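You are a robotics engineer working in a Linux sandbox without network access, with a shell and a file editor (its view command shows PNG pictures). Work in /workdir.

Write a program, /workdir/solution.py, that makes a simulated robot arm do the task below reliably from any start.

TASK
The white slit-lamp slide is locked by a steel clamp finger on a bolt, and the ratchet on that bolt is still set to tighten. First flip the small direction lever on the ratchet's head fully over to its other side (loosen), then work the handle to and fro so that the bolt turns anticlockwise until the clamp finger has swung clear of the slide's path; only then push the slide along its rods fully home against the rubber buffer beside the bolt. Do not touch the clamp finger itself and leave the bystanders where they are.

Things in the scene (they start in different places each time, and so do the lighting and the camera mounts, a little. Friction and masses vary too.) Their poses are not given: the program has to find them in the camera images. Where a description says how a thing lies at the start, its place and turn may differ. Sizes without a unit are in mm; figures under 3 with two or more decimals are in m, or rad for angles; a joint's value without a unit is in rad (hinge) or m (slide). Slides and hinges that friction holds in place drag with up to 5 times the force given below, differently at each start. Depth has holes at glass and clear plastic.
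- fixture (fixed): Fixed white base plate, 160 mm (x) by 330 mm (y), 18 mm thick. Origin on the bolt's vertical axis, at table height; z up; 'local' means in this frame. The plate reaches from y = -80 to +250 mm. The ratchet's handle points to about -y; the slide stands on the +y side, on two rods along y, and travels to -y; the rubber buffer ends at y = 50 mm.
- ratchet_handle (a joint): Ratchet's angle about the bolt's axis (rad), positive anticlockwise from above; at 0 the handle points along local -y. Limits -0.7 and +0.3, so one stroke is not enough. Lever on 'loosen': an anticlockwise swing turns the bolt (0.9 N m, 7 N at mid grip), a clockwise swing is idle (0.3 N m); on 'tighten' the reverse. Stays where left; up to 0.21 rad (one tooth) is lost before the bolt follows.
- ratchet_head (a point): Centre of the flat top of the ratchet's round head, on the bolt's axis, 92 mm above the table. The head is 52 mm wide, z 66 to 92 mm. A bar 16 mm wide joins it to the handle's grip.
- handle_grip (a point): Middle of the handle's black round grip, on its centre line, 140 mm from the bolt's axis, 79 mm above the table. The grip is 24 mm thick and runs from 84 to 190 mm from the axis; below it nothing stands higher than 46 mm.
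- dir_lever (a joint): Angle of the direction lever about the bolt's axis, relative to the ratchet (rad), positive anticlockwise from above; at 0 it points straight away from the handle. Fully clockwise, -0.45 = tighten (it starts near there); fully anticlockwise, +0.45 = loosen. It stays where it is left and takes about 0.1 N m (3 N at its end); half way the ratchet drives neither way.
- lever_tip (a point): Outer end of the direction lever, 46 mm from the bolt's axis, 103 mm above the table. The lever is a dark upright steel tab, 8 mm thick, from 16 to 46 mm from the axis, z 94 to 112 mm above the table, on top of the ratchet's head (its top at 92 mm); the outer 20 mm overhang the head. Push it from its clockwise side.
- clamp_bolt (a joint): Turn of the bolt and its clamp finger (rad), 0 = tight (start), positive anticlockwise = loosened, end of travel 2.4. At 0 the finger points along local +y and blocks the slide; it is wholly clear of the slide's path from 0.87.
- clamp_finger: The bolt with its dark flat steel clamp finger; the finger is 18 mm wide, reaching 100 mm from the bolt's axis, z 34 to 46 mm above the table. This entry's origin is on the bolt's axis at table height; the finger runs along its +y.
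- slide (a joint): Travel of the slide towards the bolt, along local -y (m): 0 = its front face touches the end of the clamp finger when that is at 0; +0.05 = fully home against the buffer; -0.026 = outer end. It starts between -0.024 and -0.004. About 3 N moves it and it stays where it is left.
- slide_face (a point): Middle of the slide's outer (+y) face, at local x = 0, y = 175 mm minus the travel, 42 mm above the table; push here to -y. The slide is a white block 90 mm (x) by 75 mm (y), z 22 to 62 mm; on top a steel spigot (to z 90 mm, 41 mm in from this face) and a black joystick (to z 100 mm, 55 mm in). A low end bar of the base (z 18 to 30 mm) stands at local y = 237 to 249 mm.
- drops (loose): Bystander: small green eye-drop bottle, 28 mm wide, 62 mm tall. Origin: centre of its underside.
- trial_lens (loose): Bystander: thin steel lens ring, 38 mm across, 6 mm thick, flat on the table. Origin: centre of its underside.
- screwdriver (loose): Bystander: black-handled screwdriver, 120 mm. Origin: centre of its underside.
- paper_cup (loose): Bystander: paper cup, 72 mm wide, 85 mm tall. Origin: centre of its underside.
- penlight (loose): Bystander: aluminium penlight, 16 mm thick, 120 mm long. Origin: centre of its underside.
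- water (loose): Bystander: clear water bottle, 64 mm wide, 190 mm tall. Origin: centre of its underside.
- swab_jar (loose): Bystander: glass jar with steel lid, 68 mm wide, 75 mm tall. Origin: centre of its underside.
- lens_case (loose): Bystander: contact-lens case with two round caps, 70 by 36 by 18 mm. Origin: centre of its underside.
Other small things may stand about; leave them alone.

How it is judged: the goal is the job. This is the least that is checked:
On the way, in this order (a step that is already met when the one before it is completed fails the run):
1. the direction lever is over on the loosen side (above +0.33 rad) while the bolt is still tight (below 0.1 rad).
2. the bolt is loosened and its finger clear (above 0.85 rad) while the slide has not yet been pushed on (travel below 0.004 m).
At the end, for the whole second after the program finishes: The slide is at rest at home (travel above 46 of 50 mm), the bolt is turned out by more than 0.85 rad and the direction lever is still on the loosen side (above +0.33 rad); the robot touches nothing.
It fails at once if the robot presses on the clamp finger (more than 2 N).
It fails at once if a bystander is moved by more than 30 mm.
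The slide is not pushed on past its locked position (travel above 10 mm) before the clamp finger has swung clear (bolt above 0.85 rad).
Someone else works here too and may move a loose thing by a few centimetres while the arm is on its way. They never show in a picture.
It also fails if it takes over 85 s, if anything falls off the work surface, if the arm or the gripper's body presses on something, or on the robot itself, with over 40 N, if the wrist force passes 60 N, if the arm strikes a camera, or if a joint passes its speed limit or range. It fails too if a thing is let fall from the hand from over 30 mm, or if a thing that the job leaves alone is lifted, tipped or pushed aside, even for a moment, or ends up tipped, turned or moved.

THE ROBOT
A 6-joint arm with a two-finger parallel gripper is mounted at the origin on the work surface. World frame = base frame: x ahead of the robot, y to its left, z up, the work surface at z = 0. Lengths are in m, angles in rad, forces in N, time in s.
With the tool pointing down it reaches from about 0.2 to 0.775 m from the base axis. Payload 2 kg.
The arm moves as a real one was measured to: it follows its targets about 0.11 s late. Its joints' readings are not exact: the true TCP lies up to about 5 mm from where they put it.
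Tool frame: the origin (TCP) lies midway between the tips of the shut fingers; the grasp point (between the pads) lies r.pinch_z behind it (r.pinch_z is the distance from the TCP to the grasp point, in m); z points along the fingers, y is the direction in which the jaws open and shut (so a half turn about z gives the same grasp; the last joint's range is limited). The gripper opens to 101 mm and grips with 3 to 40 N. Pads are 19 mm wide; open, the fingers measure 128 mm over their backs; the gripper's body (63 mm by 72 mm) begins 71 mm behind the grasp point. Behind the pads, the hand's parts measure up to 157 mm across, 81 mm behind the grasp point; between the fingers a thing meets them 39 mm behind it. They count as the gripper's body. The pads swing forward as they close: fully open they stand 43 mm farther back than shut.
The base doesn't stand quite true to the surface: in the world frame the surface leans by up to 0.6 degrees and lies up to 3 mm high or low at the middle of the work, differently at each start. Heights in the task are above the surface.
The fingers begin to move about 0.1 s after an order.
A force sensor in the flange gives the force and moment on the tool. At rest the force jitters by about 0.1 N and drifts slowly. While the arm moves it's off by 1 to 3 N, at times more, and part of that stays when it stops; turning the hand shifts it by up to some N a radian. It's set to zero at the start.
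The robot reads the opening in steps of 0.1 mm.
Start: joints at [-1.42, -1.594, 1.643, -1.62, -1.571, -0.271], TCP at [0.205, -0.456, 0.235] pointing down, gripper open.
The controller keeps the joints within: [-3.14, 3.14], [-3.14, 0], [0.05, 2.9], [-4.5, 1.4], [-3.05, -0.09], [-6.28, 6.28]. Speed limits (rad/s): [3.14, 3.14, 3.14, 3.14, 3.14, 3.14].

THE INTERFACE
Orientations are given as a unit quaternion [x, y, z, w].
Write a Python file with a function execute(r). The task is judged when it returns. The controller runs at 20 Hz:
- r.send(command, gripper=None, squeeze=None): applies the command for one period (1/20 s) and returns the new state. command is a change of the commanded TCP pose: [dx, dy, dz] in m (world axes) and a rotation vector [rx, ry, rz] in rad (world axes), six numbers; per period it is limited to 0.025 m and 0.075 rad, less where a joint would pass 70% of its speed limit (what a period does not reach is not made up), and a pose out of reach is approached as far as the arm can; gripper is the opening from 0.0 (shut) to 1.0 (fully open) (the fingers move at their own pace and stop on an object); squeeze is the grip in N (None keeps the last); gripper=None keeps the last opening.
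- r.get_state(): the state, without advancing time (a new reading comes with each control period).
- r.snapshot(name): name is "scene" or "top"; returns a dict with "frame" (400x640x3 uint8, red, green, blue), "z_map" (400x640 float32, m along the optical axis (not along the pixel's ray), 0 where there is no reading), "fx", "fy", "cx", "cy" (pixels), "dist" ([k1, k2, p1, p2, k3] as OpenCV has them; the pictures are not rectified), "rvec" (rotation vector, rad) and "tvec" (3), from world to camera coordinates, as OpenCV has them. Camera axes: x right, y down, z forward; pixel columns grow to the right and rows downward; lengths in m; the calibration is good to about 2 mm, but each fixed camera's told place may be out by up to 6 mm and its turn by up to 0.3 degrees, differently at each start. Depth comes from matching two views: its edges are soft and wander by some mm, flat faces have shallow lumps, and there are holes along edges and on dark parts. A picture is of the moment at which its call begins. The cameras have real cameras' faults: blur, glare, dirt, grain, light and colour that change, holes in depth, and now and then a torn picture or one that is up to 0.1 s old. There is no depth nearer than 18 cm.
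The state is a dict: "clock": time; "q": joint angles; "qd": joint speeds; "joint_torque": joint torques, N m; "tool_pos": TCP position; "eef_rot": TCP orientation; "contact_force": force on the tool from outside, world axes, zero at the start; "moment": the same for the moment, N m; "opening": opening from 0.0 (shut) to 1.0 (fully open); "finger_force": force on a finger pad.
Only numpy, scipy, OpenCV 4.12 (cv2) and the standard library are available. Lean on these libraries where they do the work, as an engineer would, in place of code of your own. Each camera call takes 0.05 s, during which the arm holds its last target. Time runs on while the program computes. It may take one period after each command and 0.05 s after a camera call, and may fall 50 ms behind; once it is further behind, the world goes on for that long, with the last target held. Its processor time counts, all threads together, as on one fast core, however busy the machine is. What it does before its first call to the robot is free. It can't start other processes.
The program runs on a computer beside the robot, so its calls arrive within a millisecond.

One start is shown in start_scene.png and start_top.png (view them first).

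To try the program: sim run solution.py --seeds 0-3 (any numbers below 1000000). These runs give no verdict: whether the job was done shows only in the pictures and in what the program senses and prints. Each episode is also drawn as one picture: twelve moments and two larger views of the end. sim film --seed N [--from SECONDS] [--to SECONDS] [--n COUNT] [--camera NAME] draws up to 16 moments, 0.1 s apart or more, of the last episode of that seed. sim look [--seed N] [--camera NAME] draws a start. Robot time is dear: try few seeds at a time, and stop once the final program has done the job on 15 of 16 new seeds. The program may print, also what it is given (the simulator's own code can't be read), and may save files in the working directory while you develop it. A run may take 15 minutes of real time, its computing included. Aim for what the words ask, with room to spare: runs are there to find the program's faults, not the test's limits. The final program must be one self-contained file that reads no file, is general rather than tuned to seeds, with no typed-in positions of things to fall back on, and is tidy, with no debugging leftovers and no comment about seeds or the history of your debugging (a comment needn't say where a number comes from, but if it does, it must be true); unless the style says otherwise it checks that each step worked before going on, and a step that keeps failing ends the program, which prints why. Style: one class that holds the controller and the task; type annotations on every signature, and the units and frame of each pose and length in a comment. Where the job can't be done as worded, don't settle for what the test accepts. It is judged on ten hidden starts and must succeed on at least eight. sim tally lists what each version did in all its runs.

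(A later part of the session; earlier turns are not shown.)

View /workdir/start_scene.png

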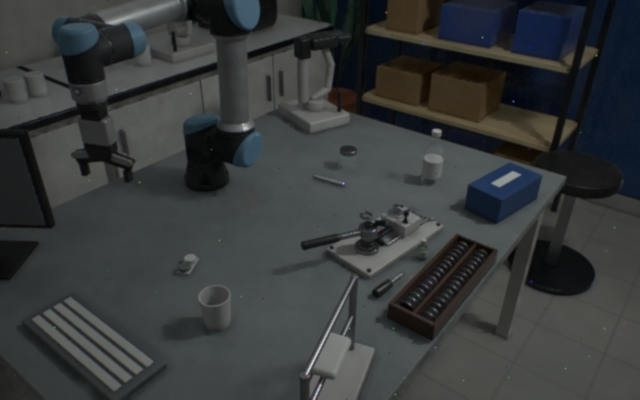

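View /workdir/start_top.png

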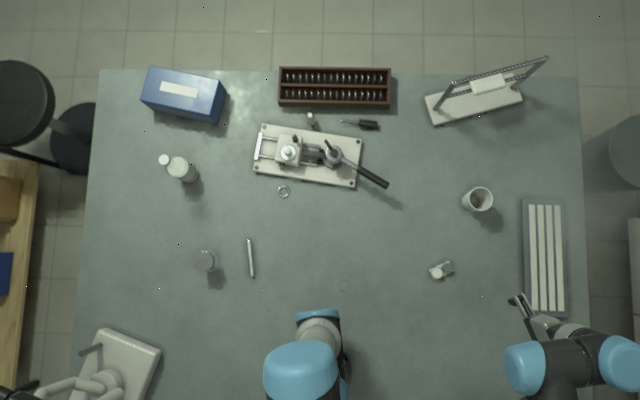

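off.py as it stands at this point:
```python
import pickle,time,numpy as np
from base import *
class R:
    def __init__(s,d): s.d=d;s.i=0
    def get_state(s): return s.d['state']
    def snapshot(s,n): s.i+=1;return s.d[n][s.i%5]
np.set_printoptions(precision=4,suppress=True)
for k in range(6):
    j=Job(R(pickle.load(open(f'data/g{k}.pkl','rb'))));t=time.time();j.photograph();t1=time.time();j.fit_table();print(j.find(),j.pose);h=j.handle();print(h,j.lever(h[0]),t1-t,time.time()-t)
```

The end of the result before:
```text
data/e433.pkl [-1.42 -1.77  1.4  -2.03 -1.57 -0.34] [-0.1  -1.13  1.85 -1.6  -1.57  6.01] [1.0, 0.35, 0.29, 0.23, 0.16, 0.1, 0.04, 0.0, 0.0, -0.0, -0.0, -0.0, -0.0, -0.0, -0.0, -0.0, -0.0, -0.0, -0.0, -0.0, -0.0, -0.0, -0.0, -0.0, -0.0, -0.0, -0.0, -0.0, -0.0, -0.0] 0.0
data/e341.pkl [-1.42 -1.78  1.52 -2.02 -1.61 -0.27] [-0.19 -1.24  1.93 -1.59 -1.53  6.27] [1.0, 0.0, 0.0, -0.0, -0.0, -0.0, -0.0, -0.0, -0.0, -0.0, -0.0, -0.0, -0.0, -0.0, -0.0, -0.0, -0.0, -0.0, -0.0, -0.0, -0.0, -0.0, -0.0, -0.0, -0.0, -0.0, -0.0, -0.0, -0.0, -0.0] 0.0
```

```bash
cd /workdir; cat > solution.py <<'E'
"""Unlock a slit-lamp slide with its ratchet, then push the slide home.

The top camera finds the fixture; three light touches on the ratchet's head take out the
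offset between camera and arm. The shut fingers flip the lever and push the slide. The
handle is worked between nearly shut fingers, so that it can slip and nothing binds.

Units: m, rad, N, s. Frames:
  world  the robot's base frame, z up.
  local  the fixture's frame: origin on the bolt's axis at table height, +y to the slide.
A bearing is an angle about the bolt's axis from local +x, anticlockwise from above.
The tool always points down; its heading is the world angle of its x axis about z.
"""
from __future__ import annotations

from typing import Any, Callable

import cv2
import numpy as np
from scipy import ndimage
from scipy.spatial.transform import Rotation

# The fixture (m, local frame; joint angles in rad).
PLATE_HALF_WIDTH, PLATE_HALF_LENGTH, PLATE_MID_Y, PLATE_TOP = 0.080, 0.165, 0.085, 0.018
SCREWS = np.array([[x, y, PLATE_TOP] for x in (-0.068, 0.068) for y in (-0.068, 0.238)])
HEAD_RADIUS, HEAD_TOP = 0.026, 0.092
GRIP_RADIUS, GRIP_Z = 0.012, 0.079
HANDLE_MIN, HANDLE_MAX, TOOTH = -0.7, 0.3, 0.21
LEVER_STOP, LEVER_HALF_THICKNESS, LEVER_REACH = 0.45, 0.004, 0.046
CLAMP_HALF_WIDTH, CLAMP_TOP, BOLT_MAX = 0.009, 0.046, 2.4
SLIDE_HALF_WIDTH, SLIDE_LENGTH, SLIDE_TOP = 0.045, 0.075, 0.062
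SLIDE_FACE_OUT, SLIDE_FACE_HOME = 0.201, 0.125  # local y of the outer face at the two ends

# The robot.
PERIOD = 0.05  # s
FULL_OPENING = 0.101  # m
TIP_HALF_WIDTH = 0.0103  # m along tool x, from the TCP to the side of the shut fingertips
UP = np.array([0.0, 0.0, 1.0])  # world

# The plan.
TRAVEL_Z = 0.235  # m, world: TCP height that clears every bystander
HOVER_Z = 0.130  # m, local: TCP height that clears the whole fixture
STROKE_MARGIN = 0.08  # rad kept from the handle's end stops
LEVER_OVER = 0.40  # rad: the lever counts as flipped from here
BOLT_AIM, BOLT_CLEAR = 1.20, 1.00  # rad: least turn planned, least turn accepted
BUMP_FORCE = 15.0  # N: ends a move that should touch nothing
TRIES = 3
DEADLINE = 80.0  # s

Path = Callable[[float], tuple[np.ndarray, float]]  # 0..1 -> TCP (m, world), heading (rad)


class StepFailed(Exception):
    """A step did not have the effect that it should."""


class GiveUp(Exception):
    """The job cannot be finished."""


class SlideUnlocker:
    """The controller and the task."""

    def __init__(self, robot: Any) -> None:
        self.robot = robot
        self.state = robot.get_state()
        self.target, self.heading = self.measured_pose()  # as commanded: m, rad, world
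        self.tares = [(self.heading, np.array(self.state["contact_force"]))]  # rad, N, world
        self.sensor_bias = np.zeros(3)  # N: offset that turns with the hand, at heading 0

        self.camera: dict[str, Any] = {}
        self.shade = np.zeros((0, 0))  # log brightness of the last picture
        self.cloud = np.zeros((0, 3))  # m, world as the camera has it
        self.table = np.zeros(3)  # the surface is z = [x, y, 1] @ table; m, same frame
        self.origin = np.zeros(3)  # m, same frame: the fixture's x and y (z is 0)
        self.yaw = 0.0  # rad, world: the fixture's turn
        self.shift = np.zeros(3)  # m, world: add to a seen point to get the arm's figure for it
        self.handle = 0.0  # rad, as last seen
        self.bolt = 0.0  # rad, as last seen

    # ------------------------------------------------------------------ the task

    def run(self) -> None:
        """Do the steps in order; each raises StepFailed unless it is seen to have worked."""
        try:
            for step in (self.find_fixture, self.touch_head, self.flip_lever,
                         self.loosen_bolt, self.push_slide):
                self.attempt(step)
            print("Done: lever on loosen, clamp finger clear, slide home.")
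        except GiveUp as reason:
            print(f"Stopped: {reason}")

    def attempt(self, step: Callable[[], None]) -> None:
        """Run a step; after a failure stand back, look again and repeat it."""
        for _ in range(TRIES):
            try:
                step()
                return
            except StepFailed as reason:
                print(f"{step.__name__}: {reason}")
            try:
                if step != self.find_fixture:
                    self.inspect()
            except StepFailed as reason:
                raise GiveUp(f"could not recover from {step.__name__}: {reason}") from reason
        raise GiveUp(f"{step.__name__} failed {TRIES} times")

    def find_fixture(self) -> None:
        """Find the table, the fixture and the handle in the top camera."""
        self.photograph()
        self.fit_table()
        self.match_fixture()
        self.align_screws()
        self.handle = self.see_handle()
        print(f"Fixture at ({self.origin[0]:.3f}, {self.origin[1]:.3f}) m, "
              f"yaw {self.yaw:.2f}, handle {self.handle:.2f} rad")

    def touch_head(self) -> None:
        """Measure self.shift: touch the head's side twice, and its top once."""
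        self.shift = np.zeros(3)
        gap, side_z = 0.020, 0.076  # m: room left for the camera's error; TCP height, local
        radius = HEAD_RADIUS + TIP_HALF_WIDTH
        normals, errors = [], []
        for bearing in (self.handle + np.pi, self.handle + 2.27):  # clear of lever and handle
            outward = self.unit(self.yaw + bearing)
            start = self.to_arm(self.polar(radius + gap, bearing, side_z))
            self.go_to(start, self.yaw + bearing)
            contact = self.touch(-outward, 2 * gap)
            self.move(self.target + 0.006 * outward)
            normals.append(outward[:2])
            errors.append((contact - self.to_camera(self.polar(radius, bearing, side_z))) @ outward)
            self.shift[:2] = np.linalg.lstsq(np.array(normals), np.array(errors), rcond=None)[0]

        bearing = self.handle + 0.1  # clockwise of the lever
        rim = self.to_arm(self.polar(0.035, bearing, HEAD_TOP))
        self.go_to(rim + 0.016 * UP, self.yaw + bearing + np.pi / 2)
        self.shift[2] = self.touch(-UP, 0.032)[2] - rim[2]
        self.move(self.target + 0.006 * UP)
        if np.linalg.norm(self.shift) > 0.022:
            raise StepFailed("the head is not where the camera saw it")
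        print(f"Arm minus camera: {np.round(self.shift * 1000, 1)} mm")

    def flip_lever(self) -> None:
        """Sweep the lever anticlockwise with the side of the shut fingers."""
        offset = LEVER_HALF_THICKNESS + TIP_HALF_WIDTH  # m from the lever's mid plane to the TCP

        def pose(angle: float) -> tuple[np.ndarray, float]:
            """Tool pose (m, rad, world) flat against a lever that is `angle` from local +y."""
            local = self.polar(LEVER_REACH, angle + np.pi / 2, HEAD_TOP + 0.005)
            return self.to_arm(local + offset * self.unit(angle)), self.yaw + angle

        # A stiff lever drags the handle along, at worst as far as the handle's end stop.
        first, last = self.handle - LEVER_STOP - 0.25, HANDLE_MAX + LEVER_STOP + 0.03
        self.go_to(*pose(first))
        self.tare()
        turn = self.heading - pose(first)[1]  # 0 or a half turn: the hand is symmetric
        for angle in np.arange(first, last, 0.35 * PERIOD):
            position, heading = pose(angle)
            self.send(position, heading + turn)
            if self.force() @ self.unit(heading) > 18.0:  # more than the lever's friction gives
                break
        self.hold(0.25)
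        tcp = self.to_local(self.state["tool_pos"] - self.shift)
        reached = np.arctan2(-tcp[0], tcp[1]) + np.arctan2(offset, LEVER_REACH)
        self.move(pose(angle - 0.2)[0])
        self.inspect()
        lever = reached - self.handle
        print(f"Lever {lever:.2f}, handle {self.handle:.2f} rad")
        if lever < LEVER_OVER:
            raise StepFailed("the lever is not fully over")

    def loosen_bolt(self) -> None:
        """Work the handle until the bolt must have turned enough, then look at the finger."""
        radius = 0.150  # m from the bolt's axis to the TCP
        low, high = HANDLE_MIN + STROKE_MARGIN, HANDLE_MAX - STROKE_MARGIN
        play = 0.003  # m between the grip and the pads

        def pose(angle: float) -> tuple[np.ndarray, float]:
            """Tool pose (m, rad, world) astride the grip of a handle that is at `angle`."""
            local = self.polar(radius, angle - np.pi / 2, GRIP_Z - self.robot.pinch_z - 0.002)
            return self.to_arm(local), self.yaw + angle - np.pi / 2

        def swing(start: float, end: float) -> None:
            """Take the handle from one angle to another (rad)."""
            turn = self.heading - pose(start)[1]

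            def path(s: float) -> tuple[np.ndarray, float]:
                position, heading = pose(start + s * (end - start))
                return position, heading + turn

            self.follow(path, 0.4 + abs(end - start) / 0.5, limit=48.0)

        self.go_to(*pose(self.handle), gap=0.050)
        self.tare()
        self.set_gap(0.0, squeeze=8.0)
        if abs(self.state["opening"] * FULL_OPENING - 2 * GRIP_RADIUS) > 0.005:
            self.set_gap(0.050)
            raise StepFailed("the grip is not between the fingers")
        self.set_gap(2 * GRIP_RADIUS + play)

        lost = TOOTH + 2 * play / radius  # rad: the most that a stroke can lose
        angle, owed = self.handle, BOLT_AIM - self.bolt
        try:
            while owed > 1e-3:
                if high - angle < lost + 0.1:
                    back = max(low, high - max(owed, 0.1) - lost)
                    swing(angle, back)
                    angle = back
                swing(angle, high)
                owed -= high - angle - lost
                angle = high
        finally:
            self.set_gap(0.050)
        self.inspect()
        print(f"Bolt {self.bolt:.2f} rad")
        if self.bolt < BOLT_CLEAR:
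            raise StepFailed("the clamp finger is not clear")

    def push_slide(self) -> None:
        """Push the slide's outer face until the buffer stops it."""
        if self.bolt < BOLT_CLEAR:
            raise GiveUp("the clamp finger is not seen to be clear of the slide")
        push_z = 0.044  # m, local: above the rods and the end bar
        inward = self.unit(self.yaw - np.pi / 2)
        home = self.to_arm(np.array([0.0, SLIDE_FACE_HOME + TIP_HALF_WIDTH, push_z]))
        self.go_to(home - (SLIDE_FACE_OUT - SLIDE_FACE_HOME + 0.007) * inward, self.yaw + np.pi / 2)
        self.tare()
        self.creep(inward, (home - self.target) @ inward - 0.008, speed=0.030, limit=28.0)
        self.creep(inward, 0.003, speed=0.008, limit=28.0)
        drag = float(-self.force() @ inward)
        stopped = self.creep(inward, 0.016, speed=0.008, limit=min(drag + 10.0, 30.0))
        self.hold(0.3)
        short = float((home - self.state["tool_pos"]) @ inward)
        self.move(self.target - 0.010 * inward, limit=45.0)
        self.rise(HOVER_Z + 0.030)
        print(f"Slide: drag {drag:.1f} N, stopped {short * 1000:.1f} mm before its expected home")
        if not stopped or short > 0.003:
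            raise StepFailed("the slide did not meet the buffer")

    def inspect(self) -> None:
        """Take the arm out of the top camera's way and read the handle and the bolt."""
        self.rise(TRAVEL_Z)
        aside = np.arctan2(self.origin[1], self.origin[0]) - 0.65  # rad about the robot's base
        self.move(0.38 * self.unit(aside) + TRAVEL_Z * UP)
        self.hold(0.2)
        self.photograph()
        self.handle = self.see_handle()
        self.bolt = self.see_bolt()

    # ------------------------------------------------------------------ geometry

    @staticmethod
    def unit(angle: float) -> np.ndarray:
        """Level unit vector at an angle (rad) from x."""
        return np.array([np.cos(angle), np.sin(angle), 0.0])

    def polar(self, radius: float, bearing: float, height: float) -> np.ndarray:
        """Point (m, local) at a radius (m), bearing (rad) and height (m)."""
        return radius * self.unit(bearing) + height * UP

    def surface(self, points: np.ndarray) -> np.ndarray:
        """Height of the table (m) under points (m, world as the camera has it)."""
        return points[..., :2] @ self.table[:2] + self.table[2]

    def to_camera(self, local: np.ndarray) -> np.ndarray:
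        """Points (m, local) -> m, world as the camera has it."""
        points = local @ Rotation.from_euler("z", self.yaw).as_matrix().T + self.origin
        return points + self.surface(points)[..., None] * UP

    def to_local(self, points: np.ndarray) -> np.ndarray:
        """Points (m, world as the camera has it) -> m, local."""
        level = points - self.origin - self.surface(points)[..., None] * UP
        return level @ Rotation.from_euler("z", self.yaw).as_matrix()

    def to_arm(self, local: np.ndarray) -> np.ndarray:
        """Point (m, local) -> m, world as the arm has it."""
        return self.to_camera(local) + self.shift

    # ------------------------------------------------------------------ vision

    def photograph(self) -> None:
        """Merge five top pictures by their median, which drops grain and torn frames."""
        shots = [self.robot.snapshot("top") for _ in range(5)]
        cam = self.camera = shots[0]
        cam["matrix"] = np.array([[cam["fx"], 0, cam["cx"]], [0, cam["fy"], cam["cy"]], [0, 0, 1]])
        greys = np.array([cv2.cvtColor(s["frame"], cv2.COLOR_RGB2GRAY) for s in shots], np.float32)
        shades = np.log(greys + 8)
        self.shade = np.median(shades - shades.mean(axis=(1, 2), keepdims=True), axis=0)

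        depths = np.sort([s["z_map"] for s in shots], axis=0)  # holes (0) come first
        count = (depths > 0).sum(axis=0)
        v, u = np.nonzero(count >= 2)
        depth = depths[len(shots) - 1 - count[v, u] // 2, v, u]
        pixels = np.c_[u, v].astype(np.float32)[:, None]
        rays = cv2.undistortPoints(pixels, cam["matrix"], cam["dist"])[:, 0]
        points = np.c_[rays, np.ones(len(u))] * depth[:, None]
        points = (points - cam["tvec"]) @ cv2.Rodrigues(cam["rvec"])[0]
        self.cloud = points[(abs(points[:, 0] - 0.51) < 0.36) & (abs(points[:, 1]) < 0.56)]

    def sample(self, image: np.ndarray, points: np.ndarray) -> np.ndarray:
        """Values of an image at points (m, world as the camera has it)."""
        cam = self.camera
        uv = cv2.projectPoints(points.reshape(-1, 3), cam["rvec"], cam["tvec"],
                               cam["matrix"], cam["dist"])[0][:, 0]
        values = ndimage.map_coordinates(image, uv.T[::-1], order=1, mode="nearest")
        return values.reshape(points.shape[:-1])

    def fit_table(self) -> None:
        """Fit a plane to the points near z = 0, in an ever narrower band (m)."""
        points = self.cloud[::5]
        self.table = np.zeros(3)
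        for band in (0.030, 0.012, 0.008, 0.006):
            near = points[abs(points[:, 2] - self.surface(points)) < band]
            if len(near) < 1000:
                raise StepFailed("the table is not in the depth picture")
            design = np.c_[near[:, :2], np.ones(len(near))]
            self.table = np.linalg.lstsq(design, near[:, 2], rcond=None)[0]

    def match_fixture(self) -> None:
        """Rough pose: match the relief of plate, slide and head to the height map."""
        cell, half = 0.004, 50  # m; cells from the template's middle to its edge
        edges = [np.arange(0.07, 0.95, cell), np.arange(-0.56, 0.56, cell)]  # m, world
        heights = np.clip(self.cloud[:, 2] - self.surface(self.cloud), 0.0, 0.1)
        total = np.histogramdd(self.cloud[:, :2], edges, weights=heights)[0]
        count = np.histogramdd(self.cloud[:, :2], edges)[0]
        relief = (total / np.maximum(count, 1)).astype(np.float32)

        gx, gy = np.mgrid[-half:half + 1, -half:half + 1] * cell
        slide_mid_y = SLIDE_FACE_OUT - 0.012 - SLIDE_LENGTH / 2  # m, local: an average start
        best = -1.0
        for yaw in np.arange(-np.pi, np.pi, 0.06):
            x = gx * np.cos(yaw) + gy * np.sin(yaw)
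            y = gy * np.cos(yaw) - gx * np.sin(yaw) + PLATE_MID_Y
            model = np.zeros(x.shape, np.float32)
            model[(abs(x) < PLATE_HALF_WIDTH) & (abs(y - PLATE_MID_Y) < PLATE_HALF_LENGTH)] = PLATE_TOP
            model[(abs(x) < SLIDE_HALF_WIDTH) & (abs(y - slide_mid_y) < SLIDE_LENGTH / 2)] = SLIDE_TOP
            model[np.hypot(x, y) < HEAD_RADIUS] = HEAD_TOP
            _, score, _, (j, i) = cv2.minMaxLoc(cv2.matchTemplate(relief, model, cv2.TM_CCOEFF_NORMED))
            if score > best:
                middle = np.array([edges[0][i + half] + cell / 2, edges[1][j + half] + cell / 2, 0.0])
                best, self.yaw = score, float(yaw)
                self.origin = middle - PLATE_MID_Y * self.unit(yaw + np.pi / 2)
        if best < 0.6:
            raise StepFailed(f"nothing looks like the fixture (best match {best:.2f})")

    def align_screws(self) -> None:
        """Fine pose: put the plate's four corner screws on dark dots in the picture."""
        dots = cv2.GaussianBlur(self.shade, (0, 0), 2.0) - cv2.GaussianBlur(self.shade, (0, 0), 0.9)
        offsets = np.mgrid[-12:13, -12:13, :1].reshape(3, -1).T * 0.001  # m, world
        candidates = []
        for turn in np.arange(-0.07, 0.071, 0.005):
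            screws = self.to_camera(Rotation.from_euler("z", turn).apply(SCREWS))
            strength = np.sort(self.sample(dots, screws + offsets[:, None]), axis=1)
            score = strength @ [1.0, 1.0, 1.0, 0.5]  # no single dot may decide
            k = score.argmax()
            candidates.append((score[k], strength[k, 1], turn, k))
        _, third_darkest, turn, k = max(candidates)
        if third_darkest < 0.08:
            raise StepFailed("fewer than three of the plate's screws are to be seen")
        self.origin, self.yaw = self.origin + offsets[k], self.yaw + turn

    def see_bar(self, bearings: np.ndarray, span: tuple[float, float], half_width: float,
                top: float) -> float:
        """Bearing (rad) of a dark bar that runs over `span` (m) out from the bolt's axis.

        Depth picks the bearing at which the bar's top (m, local) is seen; the picture refines it.
        """
        local = self.to_local(self.cloud)
        radii = np.hypot(local[:, 0], local[:, 1])
        local = local[(radii > span[0]) & (radii < span[1])]
        along = np.array([self.unit(b) for b in bearings])
        across = np.cross(UP, along)
        on_bar = (along @ local.T > 0) & (abs(across @ local.T) < half_width)
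        level = np.clip(1 - abs(local[:, 2] - top) / 0.020, 0, 1)
        support = on_bar @ level / np.maximum(on_bar.sum(axis=1), 1)
        if support.max() < 0.3:
            raise StepFailed("the handle or the clamp finger is not to be seen")

        lanes = np.array([-half_width - 0.004, -half_width / 2, 0.0, half_width / 2, half_width + 0.004])
        points = (along[:, None, None] * np.linspace(*span, 12)[:, None]
                  + across[:, None, None] * lanes[:, None, None] + (top - 0.006) * UP)
        shade = self.sample(self.shade, self.to_camera(points)).mean(axis=2)
        contrast = shade @ [1 / 2, -1 / 3, -1 / 3, -1 / 3, 1 / 2]
        near = abs(bearings - bearings[support.argmax()]) < half_width / np.mean(span)
        return float(bearings[near][contrast[near].argmax()])

    def see_handle(self) -> float:
        """Angle of the handle (rad)."""
        bearings = np.arange(HANDLE_MIN - 0.1, HANDLE_MAX + 0.1, 0.004) - np.pi / 2
        return self.see_bar(bearings, (0.100, 0.180), GRIP_RADIUS, GRIP_Z + 0.006) + np.pi / 2

    def see_bolt(self) -> float:
        """Turn of the bolt (rad), from its clamp finger."""
        bearings = np.arange(-0.1, BOLT_MAX + 0.1, 0.01) + np.pi / 2
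        return self.see_bar(bearings, (0.060, 0.095), CLAMP_HALF_WIDTH, CLAMP_TOP) - np.pi / 2

    # ------------------------------------------------------------------ motion and force

    def measured_pose(self) -> tuple[np.ndarray, float]:
        """TCP position (m, world) and heading (rad) as the joints read."""
        x_axis = Rotation.from_quat(self.state["eef_rot"]).apply([1.0, 0.0, 0.0])
        return np.array(self.state["tool_pos"]), float(np.arctan2(x_axis[1], x_axis[0]))

    def send(self, position: np.ndarray, heading: float, gripper: float | None = None,
             squeeze: float | None = None) -> None:
        """Command a TCP position (m, world) and heading (rad) for one period."""
        if self.state["clock"] > DEADLINE:
            raise GiveUp("out of time")
        change = [*(position - self.target), 0.0, 0.0, heading - self.heading]
        self.state = self.robot.send(change, gripper=gripper, squeeze=squeeze)
        self.target, self.heading = position, heading

    def hold(self, seconds: float) -> None:
        """Keep the commanded pose."""
        for _ in range(round(seconds / PERIOD)):
            self.send(self.target, self.heading)

    def set_gap(self, gap: float, squeeze: float = 40.0, wait: float = 0.5) -> None:
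        """Set the fingers' opening (m) and grip (N), and give them `wait` (s) to get there."""
        self.send(self.target, self.heading, gap / FULL_OPENING, squeeze)
        self.hold(wait)

    def tare(self) -> None:
        """Come to rest in the free, check that the arm has arrived and zero the force."""
        self.hold(0.25)
        position = self.measured_pose()[0]
        if np.linalg.norm(position - self.target) > 0.003:
            self.target = position
            raise StepFailed("the arm did not reach its target")
        self.tares.append((self.heading, np.array(self.state["contact_force"])))
        turns = np.exp(1j * np.array([heading for heading, _ in self.tares]))
        forces = np.array([complex(force[0], force[1]) for _, force in self.tares])
        turns, forces = turns - turns.mean(), forces - forces.mean()
        bias = np.vdot(turns, forces) / (np.vdot(turns, turns) + 0.05)  # damped least squares
        self.sensor_bias = np.array([bias.real, bias.imag, 0.0])

    def force(self) -> np.ndarray:
        """Force on the tool (N, world) since the last tare, less what turning the hand adds."""
        heading, zero = self.tares[-1]
        then, now = Rotation.from_euler("z", [heading, self.heading]).apply(self.sensor_bias)
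        return self.state["contact_force"] - zero - (now - then)

    def follow(self, path: Path, seconds: float, limit: float) -> None:
        """Run along a path with a soft start and stop; give way if the force passes `limit` (N)."""
        periods = int(np.ceil(seconds / PERIOD))
        trail = [(self.target, self.heading)]
        for i in range(1, periods + 1):
            trail.append(path((1 - np.cos(np.pi * i / periods)) / 2))
            self.send(*trail[-1])
            load = np.linalg.norm(self.force())
            if load > limit:
                for pose in trail[-2:-8:-1]:
                    self.send(*pose)
                raise StepFailed(f"met {load:.0f} N on the way")

    def move(self, position: np.ndarray, heading: float | None = None, speed: float = 0.25,
             limit: float = 30.0) -> None:
        """Go straight to a TCP position (m, world) and heading (rad) at a mean `speed` (m/s)."""
        start, facing = self.target, self.heading
        turn = 0.0 if heading is None else (heading - facing + np.pi / 2) % np.pi - np.pi / 2
        length = np.linalg.norm(position - start)
        seconds = max(length / speed, np.sqrt(4.0 * length), abs(turn) / 0.85, 0.2)
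        self.follow(lambda s: (start + s * (position - start), facing + s * turn), seconds, limit)

    def rise(self, height: float) -> None:
        """Go straight up to a TCP height (m, world), if below it."""
        if self.target[2] < height - 1e-3:
            self.move(self.target + (height - self.target[2]) * UP)

    def go_to(self, position: np.ndarray, heading: float, gap: float = 0.0) -> None:
        """Reach a TCP pose (m, rad, world) from above, with the fingers `gap` (m) apart."""
        hover = self.to_arm(HOVER_Z * UP)[2]
        self.rise(hover)
        self.set_gap(gap, wait=0.0)
        above = np.array([position[0], position[1], self.target[2]])
        self.move(above, heading)
        if above[2] > hover + 0.01:
            self.move(np.array([position[0], position[1], hover]))
        self.tare()
        self.move(position, speed=0.06, limit=BUMP_FORCE)

    def creep(self, direction: np.ndarray, distance: float, speed: float, limit: float) -> bool:
        """Go `distance` (m) along a world direction at `speed` (m/s); True if `limit` (N) stops it."""
        for _ in range(round(distance / (speed * PERIOD))):
            self.send(self.target + speed * PERIOD * direction, self.heading)
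            if -self.force() @ direction > limit:
                return True
        return False

    def touch(self, direction: np.ndarray, reach: float) -> np.ndarray:
        """TCP position (m, world) at which something is met within `reach` (m) along a direction."""
        self.tare()
        if not self.creep(direction, reach, speed=0.012, limit=5.0):
            raise StepFailed("felt nothing where the ratchet's head should be")
        contact = self.measured_pose()[0]
        self.send(contact - 0.001 * direction, self.heading)
        return contact


def execute(r: Any) -> None:
    """Entry point."""
    SlideUnlocker(r).run()
E
cat > dev.py <<'E'
import pickle, types, sys
import numpy as np
S=types.ModuleType('S'); exec(compile(open('solution.py').read(),'solution.py','exec'),S.__dict__)
class Rec:
    def __init__(s,r): s.r=r;s.log=[];s.shots=[];s.pinch_z=r.pinch_z
    def get_state(s): return s.r.get_state()
    def snapshot(s,n):
        x=s.r.snapshot(n);s.shots.append(x);return x
    def send(s,c,gripper=None,squeeze=None):
        st=s.r.send(c,gripper,squeeze)
        f=sys._getframe(1);names=[]
        while f: names.append(f.f_code.co_name);f=f.f_back
        s.log.append(dict(st,F=s.j.force(),target=s.j.target,heading=s.j.heading,names=names[1:6]));return st
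def execute(r):
    R=Rec(r);j=R.j=S.SlideUnlocker(R)
    try:
        j.run();print('t',j.state['clock']);j.inspect()
    finally:
        name=f'data/r_{j.origin[0]:.3f}_{j.origin[1]:.3f}.pkl';print(name)
        pickle.dump(dict(log=R.log,shots=R.shots,**{k:getattr(j,k) for k in('origin','yaw','table','shift','handle','bolt')}),open(name,'wb'))
E
cat > off.py <<'E'
import pickle,time,numpy as np
from solution import *
class R:
    def __init__(s,d): s.d=d;s.i=0
    def get_state(s): return s.d['state']
    def snapshot(s,n): s.i+=1;return s.d[n][s.i%5]
for k in range(6):
    j=SlideUnlocker(R(pickle.load(open(f'data/g{k}.pkl','rb'))));j.find_fixture();print(j.handle,j.see_bolt())
E
python3 off.py && sim run dev.py --seeds 0-1
```

```text
Fixture at (0.572, 0.006) m, yaw 0.45, handle -0.37 rad
-0.36799999999999944 0.0
Fixture at (0.623, 0.029) m, yaw -0.08, handle -0.20 rad
-0.2039999999999993 0.020000000000000018
Fixture at (0.602, 0.040) m, yaw 0.43, handle -0.29 rad
-0.29199999999999937 0.010000000000000009
Fixture at (0.560, -0.023) m, yaw -0.34, handle -0.11 rad
-0.11199999999999921 -0.010000000000000009
Fixture at (0.567, -0.090) m, yaw -0.57, handle -0.18 rad
-0.18399999999999928 0.0
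Fixture at (0.553, -0.110) m, yaw 0.04, handle -0.38 rad
-0.37999999999999945 0.0
seed 0: stopped at 23.52 s: the program stopped with an error, or used up its computing time (23.52 s, 0.32 s of it while the program computed)
  peaks (forces smoothed over 0.04 s; joint_speed as a share of its limit): {'wrist_N': 44.78, 'joint_speed': 0.44}
  printed:
    Traceback (most recent call last):
      File "/workdir/dev.py", line 17, in execute
        j.run();print('t',j.state['clock']);j.inspect()
                                            ~~~~~~~~~^^
      File "solution.py", line 241, in inspect
        self.rise(TRAVEL_Z)
        ~~~~~~~~~^^^^^^^^^^
      File "solution.py", line 467, in rise
        self.move(self.target + (height - self.target[2]) * UP)
        ~~~~~~~~~^^^^^^^^^^^^^^^^^^^^^^^^^^^^^^^^^^^^^^^^^^^^^^
      File "solution.py", line 462, in move
        self.follow(lambda s: (start + s * (position - start), facing + s * turn), seconds, limit)
        ~~~~~~~~~~~^^^^^^^^^^^^^^^^^^^^^^^^^^^^^^^^^^^^^^^^^^^^^^^^^^^^^^^^^^^^^^^^^^^^^^^^^^^^^^^
      File "solution.py", line 453, in follow
        raise StepFailed(f"met {load:.0f} N on the way")
    S.StepFailed: met 48 N on the way
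    Fixture at (0.560, -0.023) m, yaw -0.34, handle -0.11 rad
    Arm minus camera: [-6.  -1.1 -6. ] mm
    flip_lever: met 31 N on the way
    Stopped: could not recover from flip_lever: met 41 N on the way
    t 23.2167
    data/r_0.560_-0.023.pkl
seed 1: ran (57.55 s, 0.4 s of it while the program computed)
  peaks (forces smoothed over 0.04 s; joint_speed as a share of its limit): {'wrist_N': 28.49, 'joint_speed': 0.44}
  printed:
    Fixture at (0.602, 0.040) m, yaw 0.43, handle -0.29 rad
    Arm minus camera: [ 2.6 -9.3  0. ] mm
    Lever 0.49, handle -0.26 rad
    Bolt 1.26 rad
    Slide: drag 12.8 N, stopped -0.7 mm before its expected home
    Done: lever on loosen, clamp finger clear, slide home.
    t 53.45
    data/r_0.602_0.040.pkl
seed 0 drawn, picture: /workdir/pics/film_10_0.png
seed 1 drawn, picture: /workdir/pics/film_10_1.png
2 run
```

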